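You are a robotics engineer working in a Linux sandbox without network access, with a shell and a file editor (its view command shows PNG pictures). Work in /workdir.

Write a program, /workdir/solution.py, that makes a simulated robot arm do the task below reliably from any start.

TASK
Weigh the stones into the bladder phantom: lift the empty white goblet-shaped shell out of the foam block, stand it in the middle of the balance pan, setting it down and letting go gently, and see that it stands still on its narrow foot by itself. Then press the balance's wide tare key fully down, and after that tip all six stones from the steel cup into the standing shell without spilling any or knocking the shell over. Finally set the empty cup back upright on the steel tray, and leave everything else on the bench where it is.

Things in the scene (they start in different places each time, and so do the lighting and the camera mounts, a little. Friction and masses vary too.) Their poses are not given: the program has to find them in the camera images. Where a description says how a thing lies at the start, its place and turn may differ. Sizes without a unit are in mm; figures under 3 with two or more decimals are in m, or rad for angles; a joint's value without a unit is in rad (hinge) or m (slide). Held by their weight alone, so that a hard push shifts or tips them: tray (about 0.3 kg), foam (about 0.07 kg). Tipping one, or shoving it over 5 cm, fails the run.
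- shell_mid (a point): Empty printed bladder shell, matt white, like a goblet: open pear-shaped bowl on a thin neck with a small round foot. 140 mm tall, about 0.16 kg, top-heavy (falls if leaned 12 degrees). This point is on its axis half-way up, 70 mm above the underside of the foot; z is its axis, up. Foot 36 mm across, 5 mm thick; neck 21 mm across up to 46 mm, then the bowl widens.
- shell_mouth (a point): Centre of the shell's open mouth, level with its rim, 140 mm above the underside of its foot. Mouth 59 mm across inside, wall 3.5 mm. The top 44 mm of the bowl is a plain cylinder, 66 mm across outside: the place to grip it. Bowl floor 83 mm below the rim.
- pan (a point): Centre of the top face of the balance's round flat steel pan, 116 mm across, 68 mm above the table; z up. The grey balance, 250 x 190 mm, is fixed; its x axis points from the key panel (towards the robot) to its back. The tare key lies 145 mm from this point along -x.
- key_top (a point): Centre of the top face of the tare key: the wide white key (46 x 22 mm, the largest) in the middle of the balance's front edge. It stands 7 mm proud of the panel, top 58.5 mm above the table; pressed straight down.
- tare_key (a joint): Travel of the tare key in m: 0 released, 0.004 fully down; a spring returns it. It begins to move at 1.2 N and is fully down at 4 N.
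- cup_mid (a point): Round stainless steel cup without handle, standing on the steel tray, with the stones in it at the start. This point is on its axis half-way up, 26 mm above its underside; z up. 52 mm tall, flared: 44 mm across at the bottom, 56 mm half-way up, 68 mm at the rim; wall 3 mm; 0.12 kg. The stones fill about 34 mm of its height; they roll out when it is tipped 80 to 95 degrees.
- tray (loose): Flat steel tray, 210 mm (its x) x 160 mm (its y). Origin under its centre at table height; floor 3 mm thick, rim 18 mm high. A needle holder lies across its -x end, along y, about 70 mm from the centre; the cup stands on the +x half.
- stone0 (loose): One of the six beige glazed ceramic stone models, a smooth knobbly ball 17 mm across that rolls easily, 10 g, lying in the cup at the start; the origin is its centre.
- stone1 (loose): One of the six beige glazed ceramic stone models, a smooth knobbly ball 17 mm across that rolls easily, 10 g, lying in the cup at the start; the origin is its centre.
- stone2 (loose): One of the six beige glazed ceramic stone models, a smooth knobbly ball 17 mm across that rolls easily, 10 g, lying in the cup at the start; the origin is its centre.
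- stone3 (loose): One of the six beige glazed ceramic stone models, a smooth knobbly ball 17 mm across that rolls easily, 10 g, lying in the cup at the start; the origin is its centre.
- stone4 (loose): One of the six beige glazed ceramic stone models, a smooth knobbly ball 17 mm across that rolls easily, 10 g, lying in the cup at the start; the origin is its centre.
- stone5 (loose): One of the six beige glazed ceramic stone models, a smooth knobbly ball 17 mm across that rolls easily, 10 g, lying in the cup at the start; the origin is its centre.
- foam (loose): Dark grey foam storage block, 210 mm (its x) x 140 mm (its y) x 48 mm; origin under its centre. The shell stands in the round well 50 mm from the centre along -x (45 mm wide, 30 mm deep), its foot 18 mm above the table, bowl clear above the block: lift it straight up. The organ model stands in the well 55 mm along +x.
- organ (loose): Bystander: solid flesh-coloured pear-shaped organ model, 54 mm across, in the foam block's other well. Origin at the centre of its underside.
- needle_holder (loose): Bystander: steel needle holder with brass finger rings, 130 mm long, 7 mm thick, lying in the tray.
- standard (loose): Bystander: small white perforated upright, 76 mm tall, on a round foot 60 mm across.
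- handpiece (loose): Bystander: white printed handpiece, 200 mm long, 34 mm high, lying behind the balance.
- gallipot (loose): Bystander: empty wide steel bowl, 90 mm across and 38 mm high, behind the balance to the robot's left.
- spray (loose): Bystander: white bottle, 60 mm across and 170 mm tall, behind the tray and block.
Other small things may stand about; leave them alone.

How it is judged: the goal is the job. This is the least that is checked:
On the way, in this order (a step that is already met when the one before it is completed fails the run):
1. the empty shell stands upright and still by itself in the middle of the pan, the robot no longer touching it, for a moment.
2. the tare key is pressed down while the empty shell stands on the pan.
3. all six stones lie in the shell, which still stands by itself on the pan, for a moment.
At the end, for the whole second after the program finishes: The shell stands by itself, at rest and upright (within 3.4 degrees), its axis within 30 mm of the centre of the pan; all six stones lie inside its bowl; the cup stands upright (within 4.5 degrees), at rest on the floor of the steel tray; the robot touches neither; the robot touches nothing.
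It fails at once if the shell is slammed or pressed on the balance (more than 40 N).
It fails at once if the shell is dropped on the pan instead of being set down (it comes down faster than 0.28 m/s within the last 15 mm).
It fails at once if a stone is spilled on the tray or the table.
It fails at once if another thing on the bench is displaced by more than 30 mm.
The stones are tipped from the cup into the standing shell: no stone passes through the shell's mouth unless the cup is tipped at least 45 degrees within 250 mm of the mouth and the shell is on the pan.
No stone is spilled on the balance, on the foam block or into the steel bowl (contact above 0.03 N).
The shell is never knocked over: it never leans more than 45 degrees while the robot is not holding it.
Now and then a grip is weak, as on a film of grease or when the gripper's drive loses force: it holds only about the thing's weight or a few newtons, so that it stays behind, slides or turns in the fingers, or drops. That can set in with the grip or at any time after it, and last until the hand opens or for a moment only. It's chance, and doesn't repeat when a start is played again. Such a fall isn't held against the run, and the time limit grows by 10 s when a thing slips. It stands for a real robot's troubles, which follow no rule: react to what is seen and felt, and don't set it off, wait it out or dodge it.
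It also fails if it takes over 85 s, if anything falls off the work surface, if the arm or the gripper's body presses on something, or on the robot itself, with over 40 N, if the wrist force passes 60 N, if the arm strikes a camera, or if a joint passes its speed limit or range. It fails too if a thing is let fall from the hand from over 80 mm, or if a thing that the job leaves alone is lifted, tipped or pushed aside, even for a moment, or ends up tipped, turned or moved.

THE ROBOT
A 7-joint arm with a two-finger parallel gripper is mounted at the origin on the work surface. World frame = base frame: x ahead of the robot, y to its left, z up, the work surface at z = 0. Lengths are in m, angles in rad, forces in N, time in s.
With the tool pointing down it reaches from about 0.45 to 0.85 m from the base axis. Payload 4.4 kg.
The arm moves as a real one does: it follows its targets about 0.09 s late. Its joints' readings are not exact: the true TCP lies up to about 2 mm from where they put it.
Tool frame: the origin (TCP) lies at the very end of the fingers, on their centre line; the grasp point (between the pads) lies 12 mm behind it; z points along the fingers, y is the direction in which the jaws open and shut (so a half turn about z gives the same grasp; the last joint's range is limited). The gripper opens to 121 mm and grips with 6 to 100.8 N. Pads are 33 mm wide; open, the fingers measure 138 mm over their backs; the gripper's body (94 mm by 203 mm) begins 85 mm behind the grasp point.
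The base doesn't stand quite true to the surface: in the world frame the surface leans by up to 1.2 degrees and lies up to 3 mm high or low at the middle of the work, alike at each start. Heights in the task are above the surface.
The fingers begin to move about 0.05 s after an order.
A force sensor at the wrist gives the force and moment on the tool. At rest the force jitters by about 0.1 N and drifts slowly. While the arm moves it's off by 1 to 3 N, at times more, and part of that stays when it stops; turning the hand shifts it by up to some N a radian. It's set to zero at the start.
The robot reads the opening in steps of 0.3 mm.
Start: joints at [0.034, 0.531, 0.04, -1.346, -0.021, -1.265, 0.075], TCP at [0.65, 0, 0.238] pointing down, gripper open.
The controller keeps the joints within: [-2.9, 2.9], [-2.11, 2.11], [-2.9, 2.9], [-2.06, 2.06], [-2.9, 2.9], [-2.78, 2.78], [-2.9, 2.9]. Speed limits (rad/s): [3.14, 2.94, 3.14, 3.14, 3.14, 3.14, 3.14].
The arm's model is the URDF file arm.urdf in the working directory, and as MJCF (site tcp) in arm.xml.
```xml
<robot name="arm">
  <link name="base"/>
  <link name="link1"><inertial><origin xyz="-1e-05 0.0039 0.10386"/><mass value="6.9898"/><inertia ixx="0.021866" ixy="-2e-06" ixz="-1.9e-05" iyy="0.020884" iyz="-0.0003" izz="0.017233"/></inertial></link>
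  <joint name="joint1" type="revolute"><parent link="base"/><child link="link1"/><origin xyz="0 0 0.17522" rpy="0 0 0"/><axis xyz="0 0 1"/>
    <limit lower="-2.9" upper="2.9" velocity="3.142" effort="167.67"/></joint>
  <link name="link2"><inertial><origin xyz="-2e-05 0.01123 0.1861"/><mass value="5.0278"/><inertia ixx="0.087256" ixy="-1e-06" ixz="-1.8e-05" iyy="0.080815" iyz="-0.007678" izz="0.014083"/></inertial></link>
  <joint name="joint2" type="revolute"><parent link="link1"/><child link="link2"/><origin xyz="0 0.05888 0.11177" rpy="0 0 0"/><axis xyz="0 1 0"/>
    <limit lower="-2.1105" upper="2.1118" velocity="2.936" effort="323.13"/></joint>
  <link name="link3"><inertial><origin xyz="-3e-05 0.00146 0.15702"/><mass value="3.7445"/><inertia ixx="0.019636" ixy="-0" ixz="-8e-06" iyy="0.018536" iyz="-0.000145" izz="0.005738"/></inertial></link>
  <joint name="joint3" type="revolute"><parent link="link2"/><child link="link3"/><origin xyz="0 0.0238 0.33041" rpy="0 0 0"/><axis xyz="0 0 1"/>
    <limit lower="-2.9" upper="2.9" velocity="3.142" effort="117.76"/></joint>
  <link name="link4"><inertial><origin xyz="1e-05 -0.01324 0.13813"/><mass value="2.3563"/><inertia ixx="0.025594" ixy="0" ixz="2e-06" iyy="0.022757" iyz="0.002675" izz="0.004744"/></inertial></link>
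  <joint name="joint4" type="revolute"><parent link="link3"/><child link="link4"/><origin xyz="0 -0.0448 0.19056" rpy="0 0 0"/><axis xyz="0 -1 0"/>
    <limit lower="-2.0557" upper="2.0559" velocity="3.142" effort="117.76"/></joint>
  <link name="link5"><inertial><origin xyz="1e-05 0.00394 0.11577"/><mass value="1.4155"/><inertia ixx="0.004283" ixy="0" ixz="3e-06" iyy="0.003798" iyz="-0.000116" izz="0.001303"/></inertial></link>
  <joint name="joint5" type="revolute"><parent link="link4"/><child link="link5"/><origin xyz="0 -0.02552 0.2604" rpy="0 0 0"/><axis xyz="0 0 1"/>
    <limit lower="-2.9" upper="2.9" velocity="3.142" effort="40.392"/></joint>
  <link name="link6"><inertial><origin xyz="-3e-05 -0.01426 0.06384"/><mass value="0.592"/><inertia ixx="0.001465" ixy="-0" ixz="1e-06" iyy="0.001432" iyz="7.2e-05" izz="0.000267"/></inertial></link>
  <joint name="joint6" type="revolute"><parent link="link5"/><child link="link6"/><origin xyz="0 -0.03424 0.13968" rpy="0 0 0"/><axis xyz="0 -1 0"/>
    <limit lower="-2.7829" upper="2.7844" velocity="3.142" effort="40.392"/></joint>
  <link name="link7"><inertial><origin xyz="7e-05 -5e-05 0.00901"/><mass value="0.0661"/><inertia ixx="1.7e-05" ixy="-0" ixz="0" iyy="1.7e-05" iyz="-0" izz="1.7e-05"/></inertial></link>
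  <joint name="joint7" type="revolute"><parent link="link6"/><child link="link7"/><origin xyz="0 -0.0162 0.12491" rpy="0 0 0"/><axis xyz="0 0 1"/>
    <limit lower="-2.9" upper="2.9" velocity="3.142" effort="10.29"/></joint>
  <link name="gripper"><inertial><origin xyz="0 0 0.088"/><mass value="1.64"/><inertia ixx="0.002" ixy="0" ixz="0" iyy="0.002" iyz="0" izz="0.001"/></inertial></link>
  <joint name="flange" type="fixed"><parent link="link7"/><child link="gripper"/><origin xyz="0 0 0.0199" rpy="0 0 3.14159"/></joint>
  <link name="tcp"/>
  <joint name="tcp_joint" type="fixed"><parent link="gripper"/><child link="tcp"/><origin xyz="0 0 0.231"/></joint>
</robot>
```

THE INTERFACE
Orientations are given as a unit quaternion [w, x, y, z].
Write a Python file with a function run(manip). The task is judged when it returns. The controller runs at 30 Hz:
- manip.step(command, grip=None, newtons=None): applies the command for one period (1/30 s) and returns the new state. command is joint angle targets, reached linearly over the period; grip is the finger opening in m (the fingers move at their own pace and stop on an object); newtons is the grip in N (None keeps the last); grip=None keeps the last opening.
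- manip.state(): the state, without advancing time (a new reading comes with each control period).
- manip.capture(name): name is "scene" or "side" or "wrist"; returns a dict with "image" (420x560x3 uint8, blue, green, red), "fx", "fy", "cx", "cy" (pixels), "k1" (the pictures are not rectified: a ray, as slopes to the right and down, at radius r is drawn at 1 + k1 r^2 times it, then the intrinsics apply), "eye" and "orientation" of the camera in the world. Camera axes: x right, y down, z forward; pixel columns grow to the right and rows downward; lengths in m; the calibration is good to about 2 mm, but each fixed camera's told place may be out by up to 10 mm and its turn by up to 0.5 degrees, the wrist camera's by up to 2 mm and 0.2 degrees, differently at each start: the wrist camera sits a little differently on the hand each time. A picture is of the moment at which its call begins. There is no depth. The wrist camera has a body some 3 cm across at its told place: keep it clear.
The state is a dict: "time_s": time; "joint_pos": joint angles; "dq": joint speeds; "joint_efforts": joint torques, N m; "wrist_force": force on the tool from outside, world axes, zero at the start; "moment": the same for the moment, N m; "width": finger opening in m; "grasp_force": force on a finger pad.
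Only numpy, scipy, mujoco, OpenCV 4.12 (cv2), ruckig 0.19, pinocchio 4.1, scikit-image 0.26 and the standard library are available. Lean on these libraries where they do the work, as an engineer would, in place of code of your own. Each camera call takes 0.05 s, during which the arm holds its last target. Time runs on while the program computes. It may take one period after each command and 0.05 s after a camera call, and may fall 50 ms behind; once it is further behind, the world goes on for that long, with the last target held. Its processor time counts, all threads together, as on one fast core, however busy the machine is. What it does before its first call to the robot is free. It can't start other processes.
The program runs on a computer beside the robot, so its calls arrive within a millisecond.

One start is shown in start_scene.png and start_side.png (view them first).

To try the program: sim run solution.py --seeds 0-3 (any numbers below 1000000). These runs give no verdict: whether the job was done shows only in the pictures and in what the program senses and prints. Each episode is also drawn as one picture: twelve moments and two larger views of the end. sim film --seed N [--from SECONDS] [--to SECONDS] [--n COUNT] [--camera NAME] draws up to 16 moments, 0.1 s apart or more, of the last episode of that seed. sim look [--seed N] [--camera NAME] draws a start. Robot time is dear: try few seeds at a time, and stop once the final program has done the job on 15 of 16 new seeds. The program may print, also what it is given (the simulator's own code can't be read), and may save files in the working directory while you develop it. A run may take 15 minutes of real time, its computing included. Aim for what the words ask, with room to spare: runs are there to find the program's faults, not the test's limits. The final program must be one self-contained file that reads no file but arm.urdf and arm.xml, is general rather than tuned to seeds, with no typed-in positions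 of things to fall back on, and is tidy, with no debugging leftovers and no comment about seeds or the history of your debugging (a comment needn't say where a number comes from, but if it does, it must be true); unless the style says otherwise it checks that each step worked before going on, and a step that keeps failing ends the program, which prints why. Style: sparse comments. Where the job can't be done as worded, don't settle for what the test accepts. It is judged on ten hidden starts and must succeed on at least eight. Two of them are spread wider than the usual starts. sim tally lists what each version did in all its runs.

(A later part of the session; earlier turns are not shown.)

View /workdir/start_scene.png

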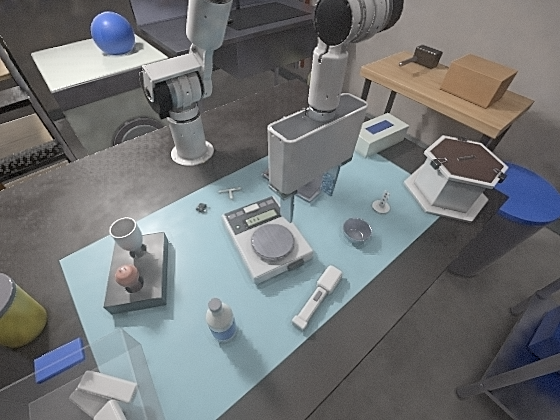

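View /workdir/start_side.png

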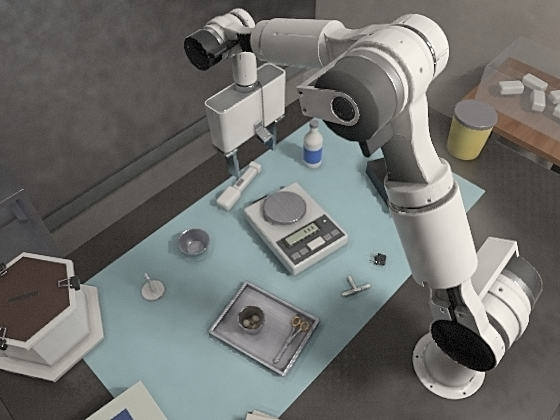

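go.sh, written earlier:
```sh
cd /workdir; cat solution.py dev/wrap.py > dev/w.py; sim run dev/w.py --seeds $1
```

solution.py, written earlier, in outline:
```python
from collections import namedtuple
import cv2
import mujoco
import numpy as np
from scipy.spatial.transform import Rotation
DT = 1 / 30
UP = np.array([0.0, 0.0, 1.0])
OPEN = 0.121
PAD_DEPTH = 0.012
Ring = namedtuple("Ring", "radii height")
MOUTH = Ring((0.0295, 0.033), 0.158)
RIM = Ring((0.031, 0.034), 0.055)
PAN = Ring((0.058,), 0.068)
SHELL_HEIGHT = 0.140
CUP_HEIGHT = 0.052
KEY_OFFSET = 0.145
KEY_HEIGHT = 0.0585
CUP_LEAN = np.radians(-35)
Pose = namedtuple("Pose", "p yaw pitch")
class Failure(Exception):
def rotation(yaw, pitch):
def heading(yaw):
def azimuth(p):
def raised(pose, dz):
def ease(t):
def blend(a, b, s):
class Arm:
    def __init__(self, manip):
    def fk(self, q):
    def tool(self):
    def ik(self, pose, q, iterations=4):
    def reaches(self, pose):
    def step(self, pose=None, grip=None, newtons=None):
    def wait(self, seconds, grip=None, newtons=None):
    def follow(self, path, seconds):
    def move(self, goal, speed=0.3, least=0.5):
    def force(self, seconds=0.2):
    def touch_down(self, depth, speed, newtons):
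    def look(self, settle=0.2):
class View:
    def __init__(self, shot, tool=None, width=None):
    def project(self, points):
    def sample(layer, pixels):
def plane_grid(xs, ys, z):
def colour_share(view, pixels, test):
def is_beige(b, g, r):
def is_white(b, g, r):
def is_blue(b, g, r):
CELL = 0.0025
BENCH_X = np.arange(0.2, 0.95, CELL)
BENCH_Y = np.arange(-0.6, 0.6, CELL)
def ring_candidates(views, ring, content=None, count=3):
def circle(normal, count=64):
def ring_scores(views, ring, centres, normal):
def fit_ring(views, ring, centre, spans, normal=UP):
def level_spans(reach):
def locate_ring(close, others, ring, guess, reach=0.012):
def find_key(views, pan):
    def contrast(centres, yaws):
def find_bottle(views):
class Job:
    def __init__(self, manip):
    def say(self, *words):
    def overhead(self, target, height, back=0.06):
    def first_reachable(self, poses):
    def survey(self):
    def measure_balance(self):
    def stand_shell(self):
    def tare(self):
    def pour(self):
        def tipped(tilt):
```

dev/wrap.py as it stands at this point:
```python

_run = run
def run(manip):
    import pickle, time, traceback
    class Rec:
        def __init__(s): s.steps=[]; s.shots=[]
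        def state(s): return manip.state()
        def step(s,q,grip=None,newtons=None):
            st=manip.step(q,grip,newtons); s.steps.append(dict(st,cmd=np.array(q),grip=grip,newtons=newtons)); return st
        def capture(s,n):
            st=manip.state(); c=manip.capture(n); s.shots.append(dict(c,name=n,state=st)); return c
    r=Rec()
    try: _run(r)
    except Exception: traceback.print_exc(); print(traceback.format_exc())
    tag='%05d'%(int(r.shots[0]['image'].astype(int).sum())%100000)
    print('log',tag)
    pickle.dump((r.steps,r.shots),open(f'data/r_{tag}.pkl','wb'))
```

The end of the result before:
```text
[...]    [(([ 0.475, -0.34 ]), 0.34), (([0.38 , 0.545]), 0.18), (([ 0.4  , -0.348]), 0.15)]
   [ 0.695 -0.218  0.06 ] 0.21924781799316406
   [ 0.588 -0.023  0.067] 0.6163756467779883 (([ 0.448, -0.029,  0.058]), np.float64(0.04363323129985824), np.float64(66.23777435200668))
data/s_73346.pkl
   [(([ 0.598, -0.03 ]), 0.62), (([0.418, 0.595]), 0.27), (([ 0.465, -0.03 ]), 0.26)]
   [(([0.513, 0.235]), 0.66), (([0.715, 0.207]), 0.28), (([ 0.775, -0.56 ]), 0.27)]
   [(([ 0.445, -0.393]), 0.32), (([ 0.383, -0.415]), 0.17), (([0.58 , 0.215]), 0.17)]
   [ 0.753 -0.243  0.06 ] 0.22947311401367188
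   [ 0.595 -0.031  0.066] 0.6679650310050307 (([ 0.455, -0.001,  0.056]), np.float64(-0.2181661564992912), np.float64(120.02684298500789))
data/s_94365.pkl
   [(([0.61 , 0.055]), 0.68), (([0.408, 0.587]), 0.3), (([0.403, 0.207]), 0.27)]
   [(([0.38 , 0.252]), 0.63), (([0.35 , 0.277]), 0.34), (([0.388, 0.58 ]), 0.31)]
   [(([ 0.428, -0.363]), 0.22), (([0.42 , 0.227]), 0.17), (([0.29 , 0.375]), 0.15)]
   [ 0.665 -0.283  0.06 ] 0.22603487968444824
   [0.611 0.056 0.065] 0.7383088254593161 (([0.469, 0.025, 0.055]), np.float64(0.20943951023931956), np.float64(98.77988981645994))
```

```bash
cd /workdir; time sh dev/go.sh 0-1 | sed 's/array//g'
```

```text
seed 0: ran (51.42 s, 0.27 s of it while the program computed)
  peaks (forces smoothed over 0.04 s; joint_speed as a share of its limit): {'wrist_N': 12.8, 'joint_speed': 0.76}
  printed:
      2.7 s: [(([ 0.615, -0.035,  0.068]), 0.7108777165412903), (([0.5275, 0.2825, 0.068 ]), 0.28983867168426514), (([ 0.59 , -0.33 ,  0.068]), 0.25442519783973694)] [(([0.525, 0.325, 0.158]), 0.6664655208587646), (([0.495, 0.35 , 0.158]), 0.3686603009700775), (([ 0.66 , -0.345,  0.158]), 0.2572326064109802)] [(([ 0.6025, -0.36  ,  0.055 ]), 0.3224243223667145), (([ 0.5325, -0.41  ,  0.055 ]), 0.17244671285152435), (([ 0.7575, -0.2875,  0.055 ]), 0.15715162456035614)] [ 0.7275 -0.235   0.06  ]
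      4.0 s: pan [ 0.6173 -0.0343  0.0731] 0.6776338117960181 key [ 0.4783 -0.0015  0.0636] -0.23561944901923448 113.12276936576782
      5.7 s: mouth [0.5227 0.3252 0.1555] 0.7916597951406532
     15.4 s: touch True [ 0.0001 -0.0001 -0.0105]
     18.0 s: standing [ 0.6178 -0.0344  0.2026] [ 0.6178 -0.0349  0.2026] 0.6058731513977298
     23.2 s: key False [ 0.      0.     -0.0115]
     27.2 s: rim [ 0.6022 -0.365   0.0474] 0.5765219804176448 1.0322094451202186
     48.4 s: cup True [0.0001 0.0005 0.0027]
    log 63929
seed 1: ran (49.72 s, 0.27 s of it while the program computed)
  peaks (forces smoothed over 0.04 s; joint_speed as a share of its limit): {'wrist_N': 16.51, 'joint_speed': 0.63}
  printed:
      2.7 s: [(([0.61 , 0.055, 0.068]), 0.7029362320899963), (([0.4125, 0.5975, 0.068 ]), 0.28736481070518494), (([ 0.4275, -0.335 ,  0.068 ]), 0.2555079758167267)] [(([0.385, 0.26 , 0.158]), 0.6971750259399414), (([0.2975, 0.255 , 0.158 ]), 0.30848273634910583), (([0.325, 0.29 , 0.158]), 0.2588292062282562)] [(([ 0.425 , -0.3625,  0.055 ]), 0.2280682772397995), (([0.4275, 0.23  , 0.055 ]), 0.14063283801078796), (([0.6875, 0.255 , 0.055 ]), 0.13516508042812347)] [ 0.6675 -0.2825  0.06  ]
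      4.2 s: pan [0.6106 0.0554 0.0637] 0.7074307180133372 key [0.4687 0.0242 0.0542] 0.20943951023931956 104.41299619245862
      5.6 s: mouth [0.3794 0.2591 0.1545] 0.7597888691649265
     13.9 s: touch True [ 0.      0.0001 -0.0015]
     16.5 s: standing [0.611  0.0554 0.2021] [0.6105 0.0557 0.2021] 0.6437889699696792
     20.3 s: key True [ 0.      0.0001 -0.0017]
     24.3 s: rim [ 0.4217 -0.3701  0.0498] 0.5066685953394797 0.8645972343668932
     46.7 s: cup True [0.0001 0.0001 0.0019]
    log 94365
seed 0 drawn, picture: /workdir/pics/film_11_0.png
seed 1 drawn, picture: /workdir/pics/film_11_1.png
2 run

real	1m16.321s
user	0m0.030s
sys	0m0.013s
```

View /workdir/pics/film_11_0.png

```bash
cd /workdir; cat > dev/shots.py <<'E'
import sys,pickle,cv2,numpy as np
steps,shots=pickle.load(open(f'data/r_{sys.argv[1]}.pkl','rb'))
a=float(sys.argv[2]) if len(sys.argv)>2 else 0; b=float(sys.argv[3]) if len(sys.argv)>3 else 999
I=[]
for k,c in enumerate(shots):
    if not a<=c['state']['time_s']<=b: continue
    im=c['image'][20:300,80:480].copy() if c['name']=='wrist' else cv2.resize(c['image'],(400,280))
    cv2.putText(im,'%d %.1f w%.1f f%.0f'%(k,c['state']['time_s'],c['state']['width']*1e3,c['state']['grasp_force']),(3,15),0,.5,(0,0,255),1);I.append(im)
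if len(I)>24: I=[I[i] for i in np.linspace(0,len(I)-1,24).astype(int)]
while len(I)%4: I.append(I[0]*0)
cv2.imwrite('m.png',np.vstack([np.hstack(I[i:i+4]) for i in range(0,len(I),4)]))
E
python dev/shots.py 63929 3; python -c "import matplotlib"
```

View /workdir/m.png

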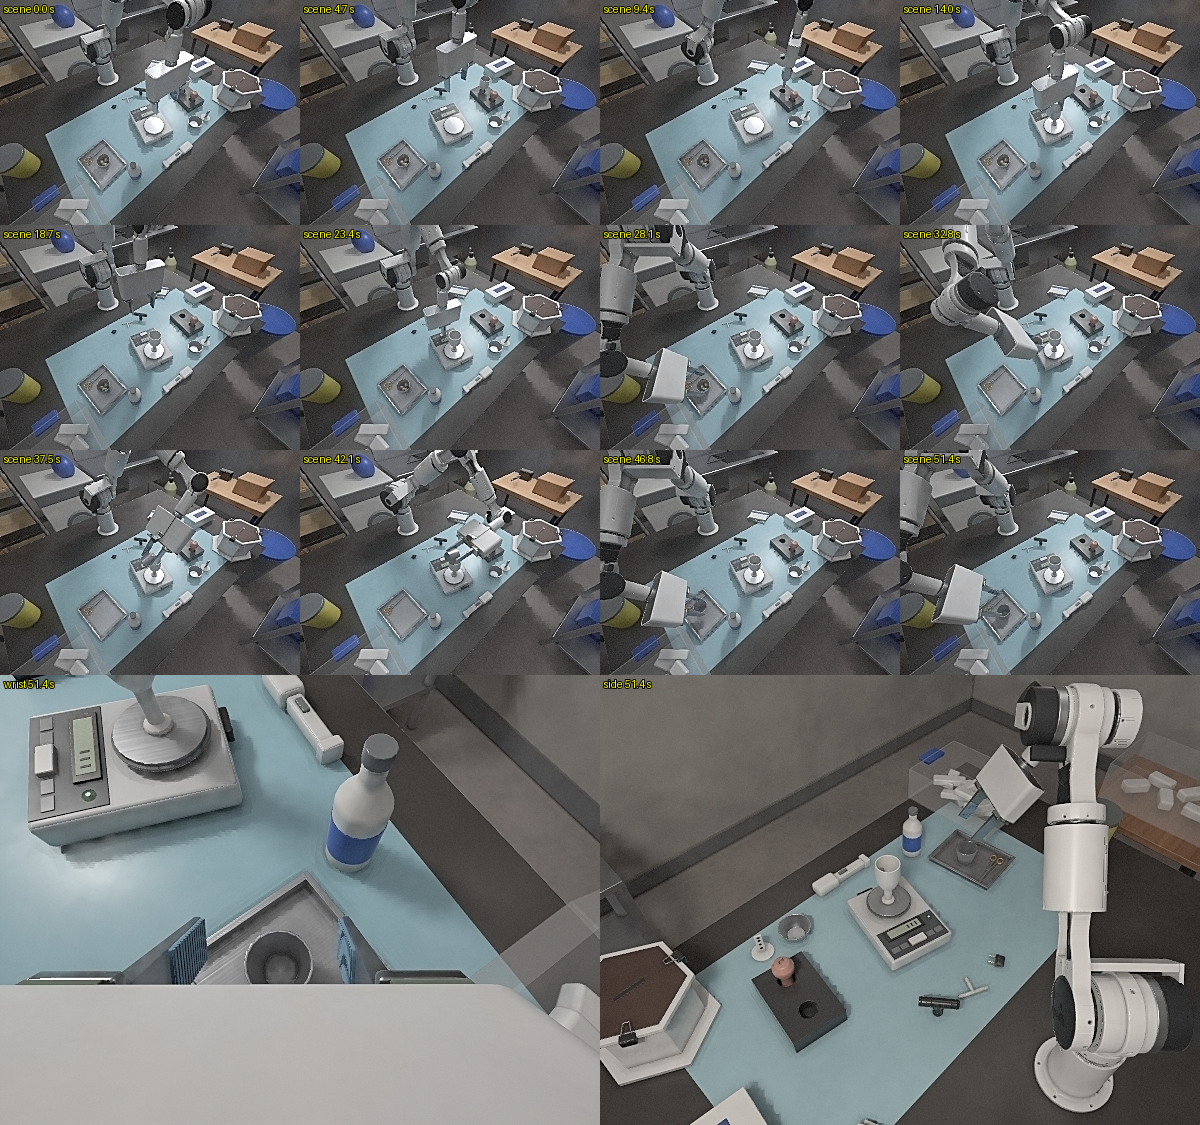

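```text
Traceback (most recent call last):
  File "<string>", line 1, in <module>
    import matplotlib
ModuleNotFoundError: No module named 'matplotlib'
```

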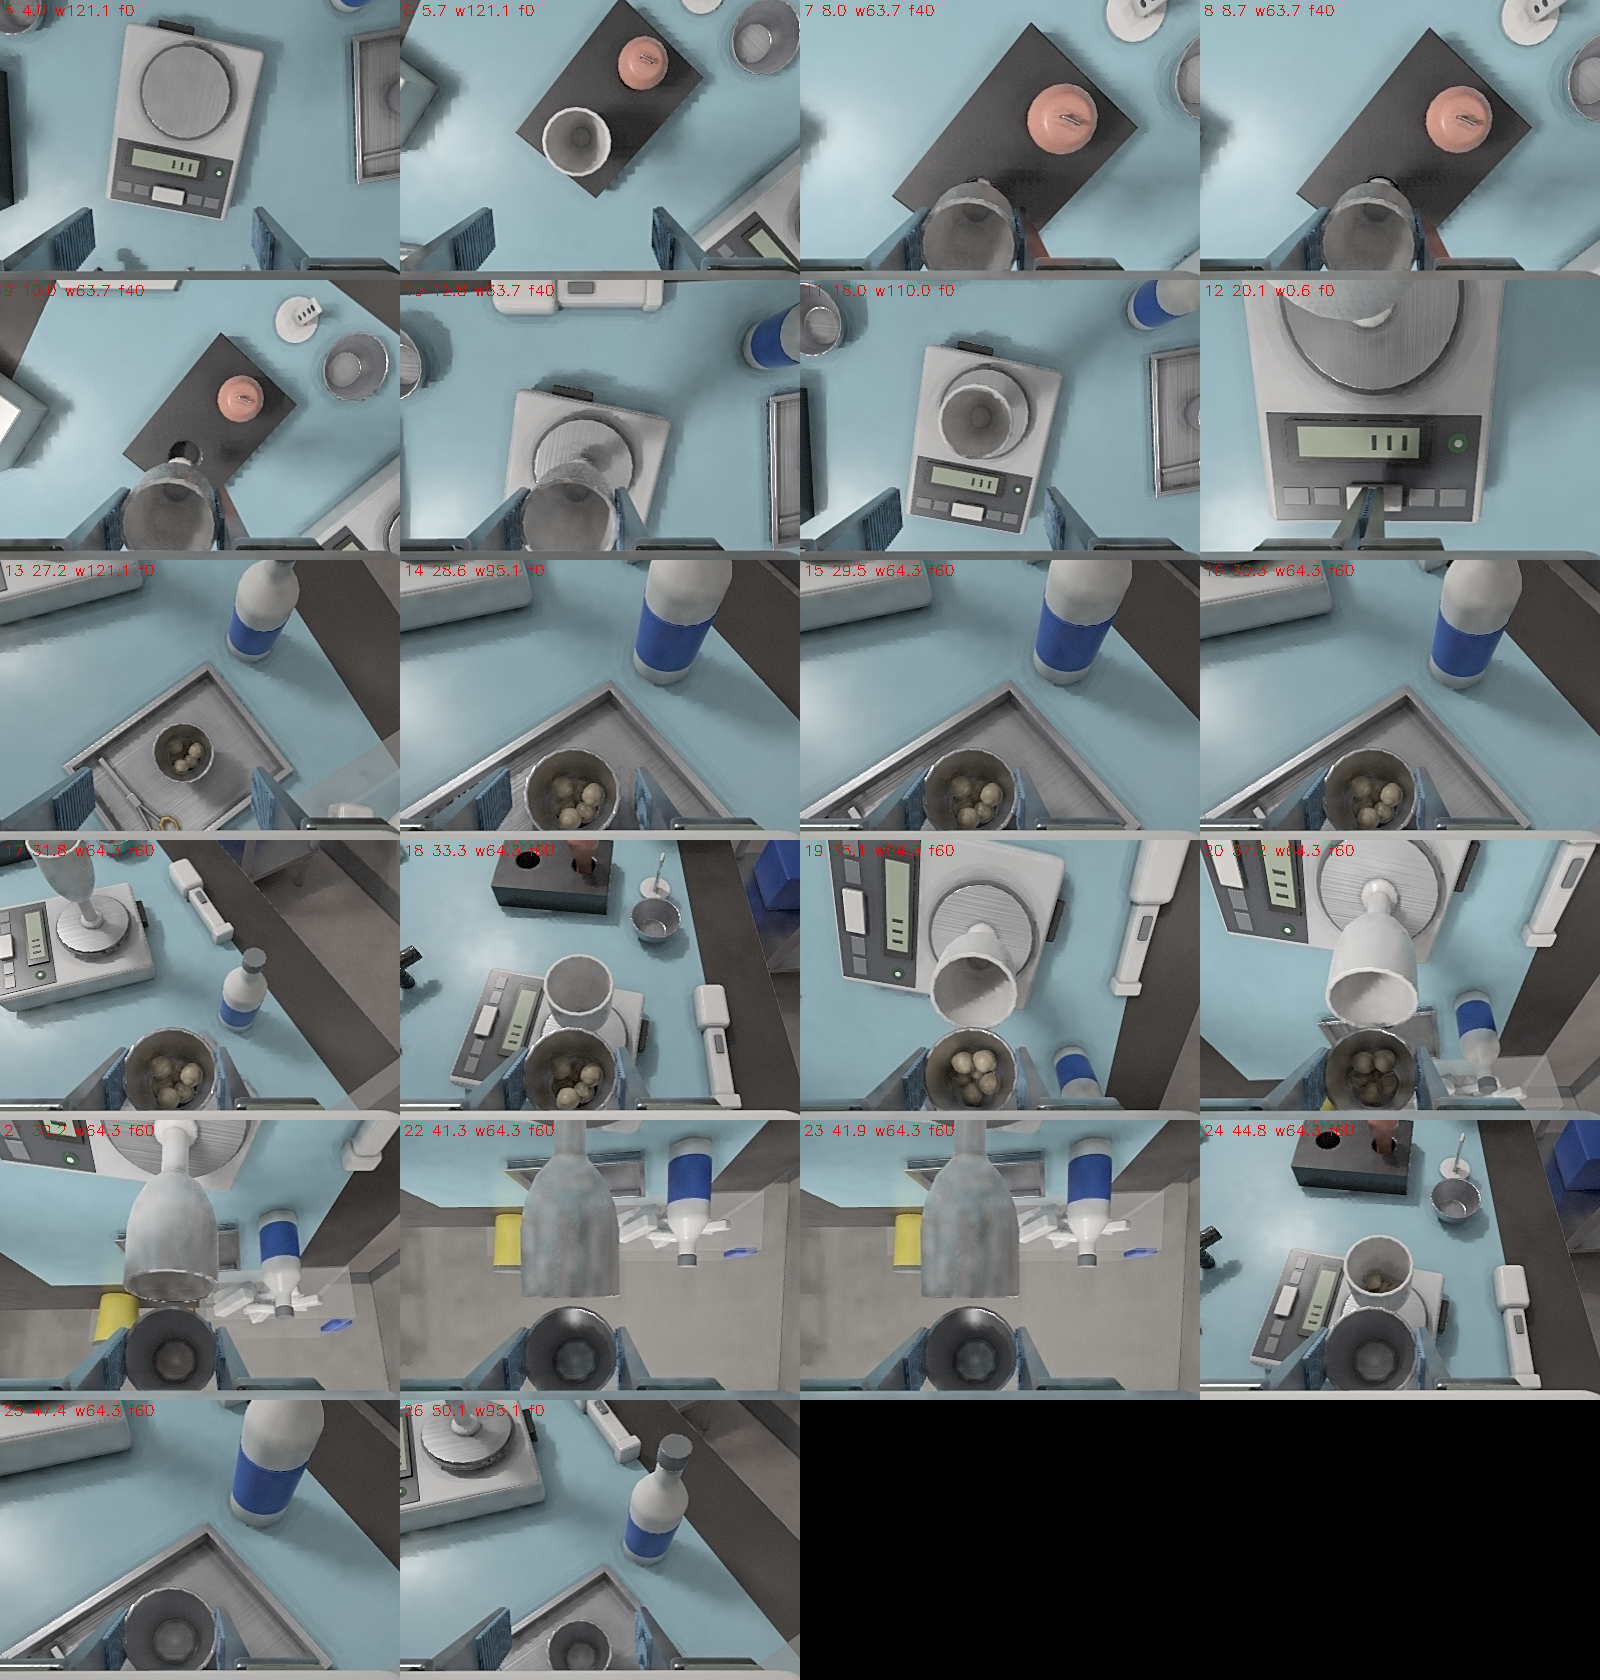

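```bash
cd /workdir; cat > dev/plot.py <<'E'
import sys,pickle,cv2,numpy as np
sys.path.insert(0,'.')
from solution import Arm
class M:
    def state(s): return {'joint_pos':np.zeros(7)}
arm=Arm(M())
steps,shots=pickle.load(open(f'data/r_{sys.argv[1]}.pkl','rb'))
a=float(sys.argv[2]) if len(sys.argv)>2 else 0; b=float(sys.argv[3]) if len(sys.argv)>3 else 999
S=[s for s in steps if a<=s['time_s']<=b]
t=np.array([s['time_s'] for s in S]);W=1500;H=170
P=np.array([arm.fk(s['joint_pos'])[0] for s in S]);C=np.array([arm.fk(s['cmd'])[0] for s in S])
rows=[('F',[s['wrist_force'] for s in S]),('M',[s['moment'] for s in S]),('w',[[s['width']*1e3] for s in S]),('gf',[[s['grasp_force']] for s in S]),('z',P[:,2:]),('err mm',np.clip((P-C)*1e3,-3,3))]
out=[]
for n,v in rows:
    v=np.array(v,float);im=np.full((H,W,3),255,np.uint8);lo,hi=v.min(),v.max()+1e-9
    for k in np.arange(np.ceil(t[0]),t[-1],1 if t[-1]-t[0]<30 else 2):
        x=int((k-t[0])/(t[-1]-t[0])*W);cv2.line(im,(x,0),(x,H),(225,225,225));cv2.putText(im,'%d'%k,(x,H-2),0,.35,(0,0,0))
    y0=int(H-10-(0-lo)/(hi-lo)*(H-20));cv2.line(im,(0,y0),(W,y0),(200,200,200))
    for j in range(v.shape[1]):
        cv2.polylines(im,[np.c_[(t-t[0])/(t[-1]-t[0])*W,H-10-(v[:,j]-lo)/(hi-lo)*(H-20)].astype(np.int32)],False,[(0,0,255),(0,160,0),(255,0,0)][j])
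    cv2.putText(im,'%s %.3f..%.3f'%(n,lo,hi),(3,14),0,.5,(0,0,0));out.append(im)
cv2.imwrite('m2.png',np.vstack(out))
E
python dev/plot.py 94365
cat > dev/t2.py <<'E'
import sys,glob,pickle,time; sys.path.insert(0,'.')
from solution import *
np.set_printoptions(precision=1,suppress=True)
class M:
    def state(s): return {'joint_pos':np.zeros(7)}
arm=Arm(M())
for tag in ('63929','94365'):
    steps,S=pickle.load(open(f'data/r_{tag}.pkl','rb'))
    V=[View(c,arm.fk(c['state']['joint_pos']),c['state']['width']) if c['name']=='wrist' else View(c) for c in S]
    for k in list(range(7,11))+list(range(15,26)):
        v=V[k];p,R=v.tool
        k0=7 if k<12 else 15
        n=R@V[k0].tool[1].T@UP
        c0=p-R[:,2]*.012+n*(.022 if k<12 else .010)
        t=time.time()
        c,q=fit_ring([v],MOUTH if k<12 else RIM,c0,[R[:,0]*.006,R[:,1]*.004,R[:,2]*.008],n)
        print(k,R.T@(c-c0)*1e3,round(q,2),round(time.time()-t,3))
    g=np.array([s['wrist_force'][2] for s in steps]);t=np.array([s['time_s'] for s in steps])
    for a,b in ((13,14.6),(19.5,21),(46.2,47.2)): print(g[(t>a)&(t<b)])
E
python dev/t2.py
```

View /workdir/m2.png

```text
7 [ 0.8  0.8 -4.9] 0.62 0.017
8 [ 1.   0.9 -5.5] 0.62 0.016
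9 [ 0.5  0.5 -3.9] 0.59 0.016
10 [-1.7  0.1  4.6] 0.49 0.017
15 [ 0.4  1.3 -9.7] 0.63 0.016
16 [ 0.1  1.1 -8.8] 0.65 0.016
17 [ 0.   1.  -8.7] 0.63 0.016
18 [ 0.   0.7 -8.7] 0.69 0.016
19 [ 0.4  0.8 -9.3] 0.67 0.016
20 [-0.8  1.1 -8. ] 0.62 0.016
21 [ 0.8  1.3 -9.6] 0.57 0.016
22 [-0.2  0.3 -5.9] 0.66 0.016
23 [-0.2  0.3 -5.9] 0.66 0.015
24 [ 0.2  0.2 -5.9] 0.68 0.015
25 [-0.1  0.6 -3.6] 0.64 0.016
[-1.9 -2.  -1.8 -2.  -1.9 -1.9 -1.9 -1.8 -2.  -1.9 -1.7 -2.1 -1.9 -1.7
 -2.  -1.9 -2.  -2.  -2.1 -2.1 -2.  -2.1 -1.9 -1.9 -2.  -1.9 -2.  -2.
 -1.8 -1.6 -1.8 -1.9 -1.7 -1.8 -1.9 -1.8 -1.9 -1.9 -1.9 -1.8 -1.9 -2.
 -1.9 -2.  -1.9 -1.8 -1.9 -2.2]
[-0.9 -1.1 -1.5 -1.1 -1.8 -1.5 -1.1 -1.1 -1.1 -1.2 -0.9  0.1 -0.1  0.2
  0.1  0.1  0.   0.2  0.1  0.2  0.1  0.2  0.1  0.1  0.2  0.2  0.2  0.1
  0.1  0.   0.2 -0.1 -0.  -0.1 -0.1 -0.   0.1  0.1  0.3  0.2 -0.1  0.1
  0.1]
[ 0.4  0.3 -0.3 -0.6 -1.1 -0.5 -1.1 -1.5 -1.3 -1.2 -1.1 -0.4 -1.3 -0.7
 -1.9 -1.9 -1.3 -2.2 -2.1 -2.6 -2.6 -2.1 -3.3 -3.  -2.6 -2.5 -1.9 -2.2
 -2.  -1.9]
7 [-2.3 -2.6  6.2] 0.43 0.016
8 [-2.3 -1.9  5.3] 0.44 0.015
9 [-3.2 -2.7  6.6] 0.44 0.015
10 [-1.9 -2.   2.2] 0.71 0.015
15 [-0.4 -1.8  0.2] 0.52 0.015
16 [-1.1 -1.6  3.2] 0.51 0.015
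17 [-1.3 -1.8  2.5] 0.61 0.015
18 [-1.4 -2.2  1.4] 0.67 0.016
19 [-1.4 -1.7  3.6] 0.63 0.016
20 [ 1.  -0.  -7.1] 0.58 0.015
21 [ 1.1 -0.6 -7. ] 0.59 0.015
22 [-0.2 -1.8 -0.7] 0.64 0.015
23 [-0.2 -1.8 -0.7] 0.64 0.015
24 [-0.7 -2.1 -0. ] 0.68 0.014
25 [-0.2 -1.7  0.6] 0.51 0.015
[-1.8 -1.7 -1.9 -1.8 -1.8 -1.8 -1.6 -1.7 -1.9 -1.8 -1.9 -1.9 -1.9 -1.7
 -1.8 -1.8 -1.7 -1.9 -2.  -2.  -2.  -2.  -1.9 -2.  -2.2 -2.2 -2.   1.6
  5.   4.9  4.8  5.   5.   5.   5.   5.2  5.   3.1  4.3  4.3  3.6  0.7
  0.1 -0.  -0.2 -0.1 -0.1 -0.1]
[ 0.1 -0.1  0.   0.   0.6  1.1  1.4  1.4  1.7  1.8  1.9  2.   2.3  2.4
  2.6  2.7  2.8  3.1  3.2  3.3  3.5  3.8  3.8  8.8 12.3 14.7 16.2 16.2
 16.1 16.1 16.2 16.1 16.2 16.2 16.1 16.2 16.1 14.2  5.6  1.8  0.1 -1.8
 -2.1 -2.3 -2.1]
[-1.1 -1.1 -1.1 -0.9 -1.2 -1.1 -1.1 -0.7 -0.9 -1.  -1.2 -1.  -1.2 -0.8
  1.   2.4 -0.2  5.   6.4  4.4  0.7  0.5  0.4  0.5  0.4  0.4  0.4  0.4
  0.4]
```

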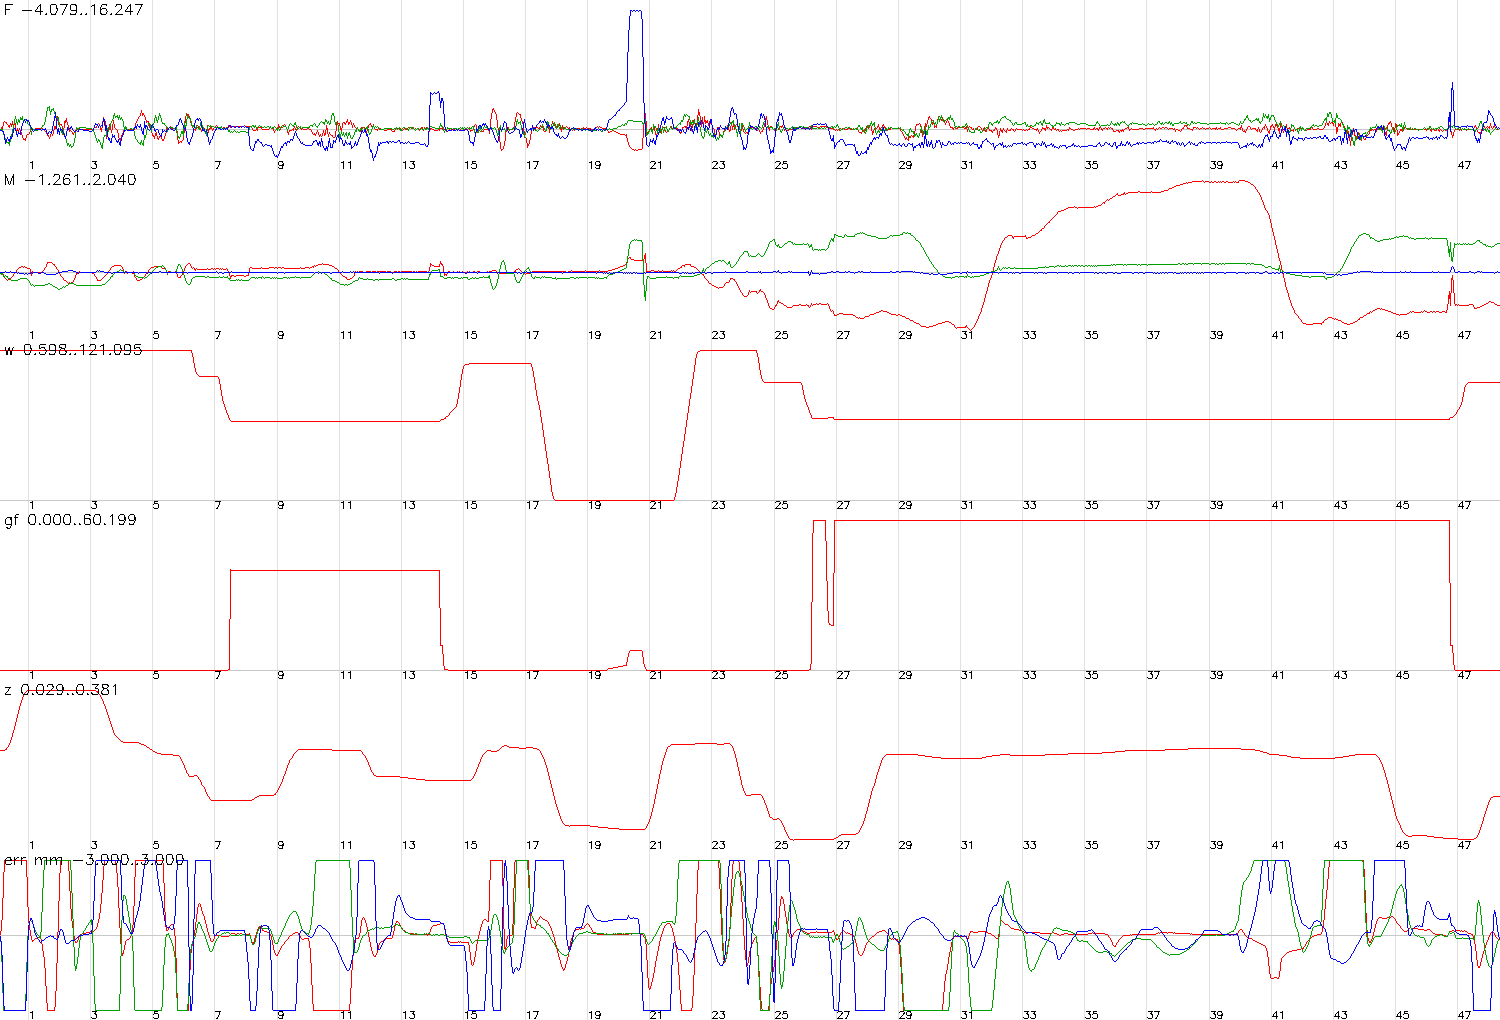

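```bash
cd /workdir; python - <<'E'
import pickle,numpy as np,cv2
np.set_printoptions(precision=1,suppress=True)
steps,S=pickle.load(open('data/r_94365.pkl','rb'))
for s in steps:
    if 25.9<s['time_s']<27.2: print(round(s['time_s'],2),s['grip'],round(s['width']*1e3,1),round(s['grasp_force'],1),s['wrist_force'])
E
python - <<'E'
import sys,glob,pickle; sys.path.insert(0,'/workdir')
import os; os.chdir('/workdir')
from solution import *
S=pickle.load(open('data/s_63929.pkl','rb'))
out=[]
for z in (0,.08,.15):
  row=[]
  for k in (1,6,2):
    v=View(S[k]);g=plane_grid(np.arange(.95,.35,-.0015),np.arange(-.2,-.8,-.0015),z)
    im=v.sample(v.image,v.project(g))
    for a in range(0,400,67): cv2.line(im,(a,0),(a,400),(0,255,255));cv2.line(im,(0,a+33),(400,a+33),(0,255,255))
    row.append(im)
  out.append(np.hstack(row))
cv2.imwrite('m.png',np.vstack(out))
E
```

View /workdir/m.png

```text
25.92 0.081 91.5 0.0 [0.2 0.3 0.2]
25.95 0.079 87.3 0.0 [0.2 0.4 0.3]
25.98 0.077 83.4 0.0 [0.2 0.4 0.1]
26.02 0.07500000000000001 80.7 0.0 [0.1 0.3 0.1]
26.05 0.07300000000000001 78.3 0.0 [0.3 0.3 0.2]
26.08 0.07100000000000001 76.2 0.0 [0.2 0.3 0.2]
26.12 0.069 74.2 0.0 [0.2 0.3 0.1]
26.15 0.067 72.1 0.3 [0.4 0.2 0. ]
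26.18 0.065 70.0 0.2 [0.5 0.2 0.2]
26.22 0.063 67.9 4.8 [0.1 0.6 0.4]
26.25 0.061 66.4 49.7 [0.5 0.2 0.4]
26.28 0.059 65.8 60.0 [0.4 0.2 0.7]
26.32 0.056999999999999995 65.8 60.0 [0.4 0.2 0.7]
26.35 0.055 65.8 60.0 [0.5 0.2 0.8]
26.38 0 65.8 60.0 [0.4 0.3 0.8]
26.42 0 65.8 60.0 [0.3 0.2 0.7]
26.45 0 65.8 60.0 [0.4 0.2 0.7]
26.48 0 65.8 60.0 [0.5 0.2 0.8]
26.52 0 65.8 60.0 [0.5 0.3 0.8]
26.55 0 65.8 60.0 [0.4 0.2 0.8]
26.58 0 65.8 60.0 [0.5 0.3 0.8]
26.62 0 65.8 60.0 [0.5 0.3 0.7]
26.65 0 65.8 60.0 [0.4 0.2 0.8]
26.73 None 66.4 28.0 [0.3 0.4 0.5]
26.77 None 67.0 19.9 [0.3 0.4 0.4]
26.8 None 67.0 18.3 [ 0.2  0.4 -0.5]
26.83 None 67.0 18.0 [ 0.1  0.5 -1.5]
26.87 None 67.0 17.9 [ 0.2  0.5 -1.5]
26.9 None 67.0 17.8 [ 0.1  0.2 -0.7]
26.93 None 65.5 60.2 [ 0.1  0.5 -2.5]
26.97 None 65.5 60.0 [-0.1  0.4 -2.3]
27.0 None 65.5 60.0 [ 0.1  0.4 -2. ]
27.03 None 65.5 60.0 [-0.1  0.8 -1.7]
27.07 None 65.5 60.0 [-0.   0.5 -1.6]
27.1 None 65.5 60.0 [-0.1  0.  -1.6]
27.13 None 65.5 60.0 [ 0.2 -0.1 -1.4]
27.17 None 65.5 60.0 [ 0.1  0.1 -1.3]
```

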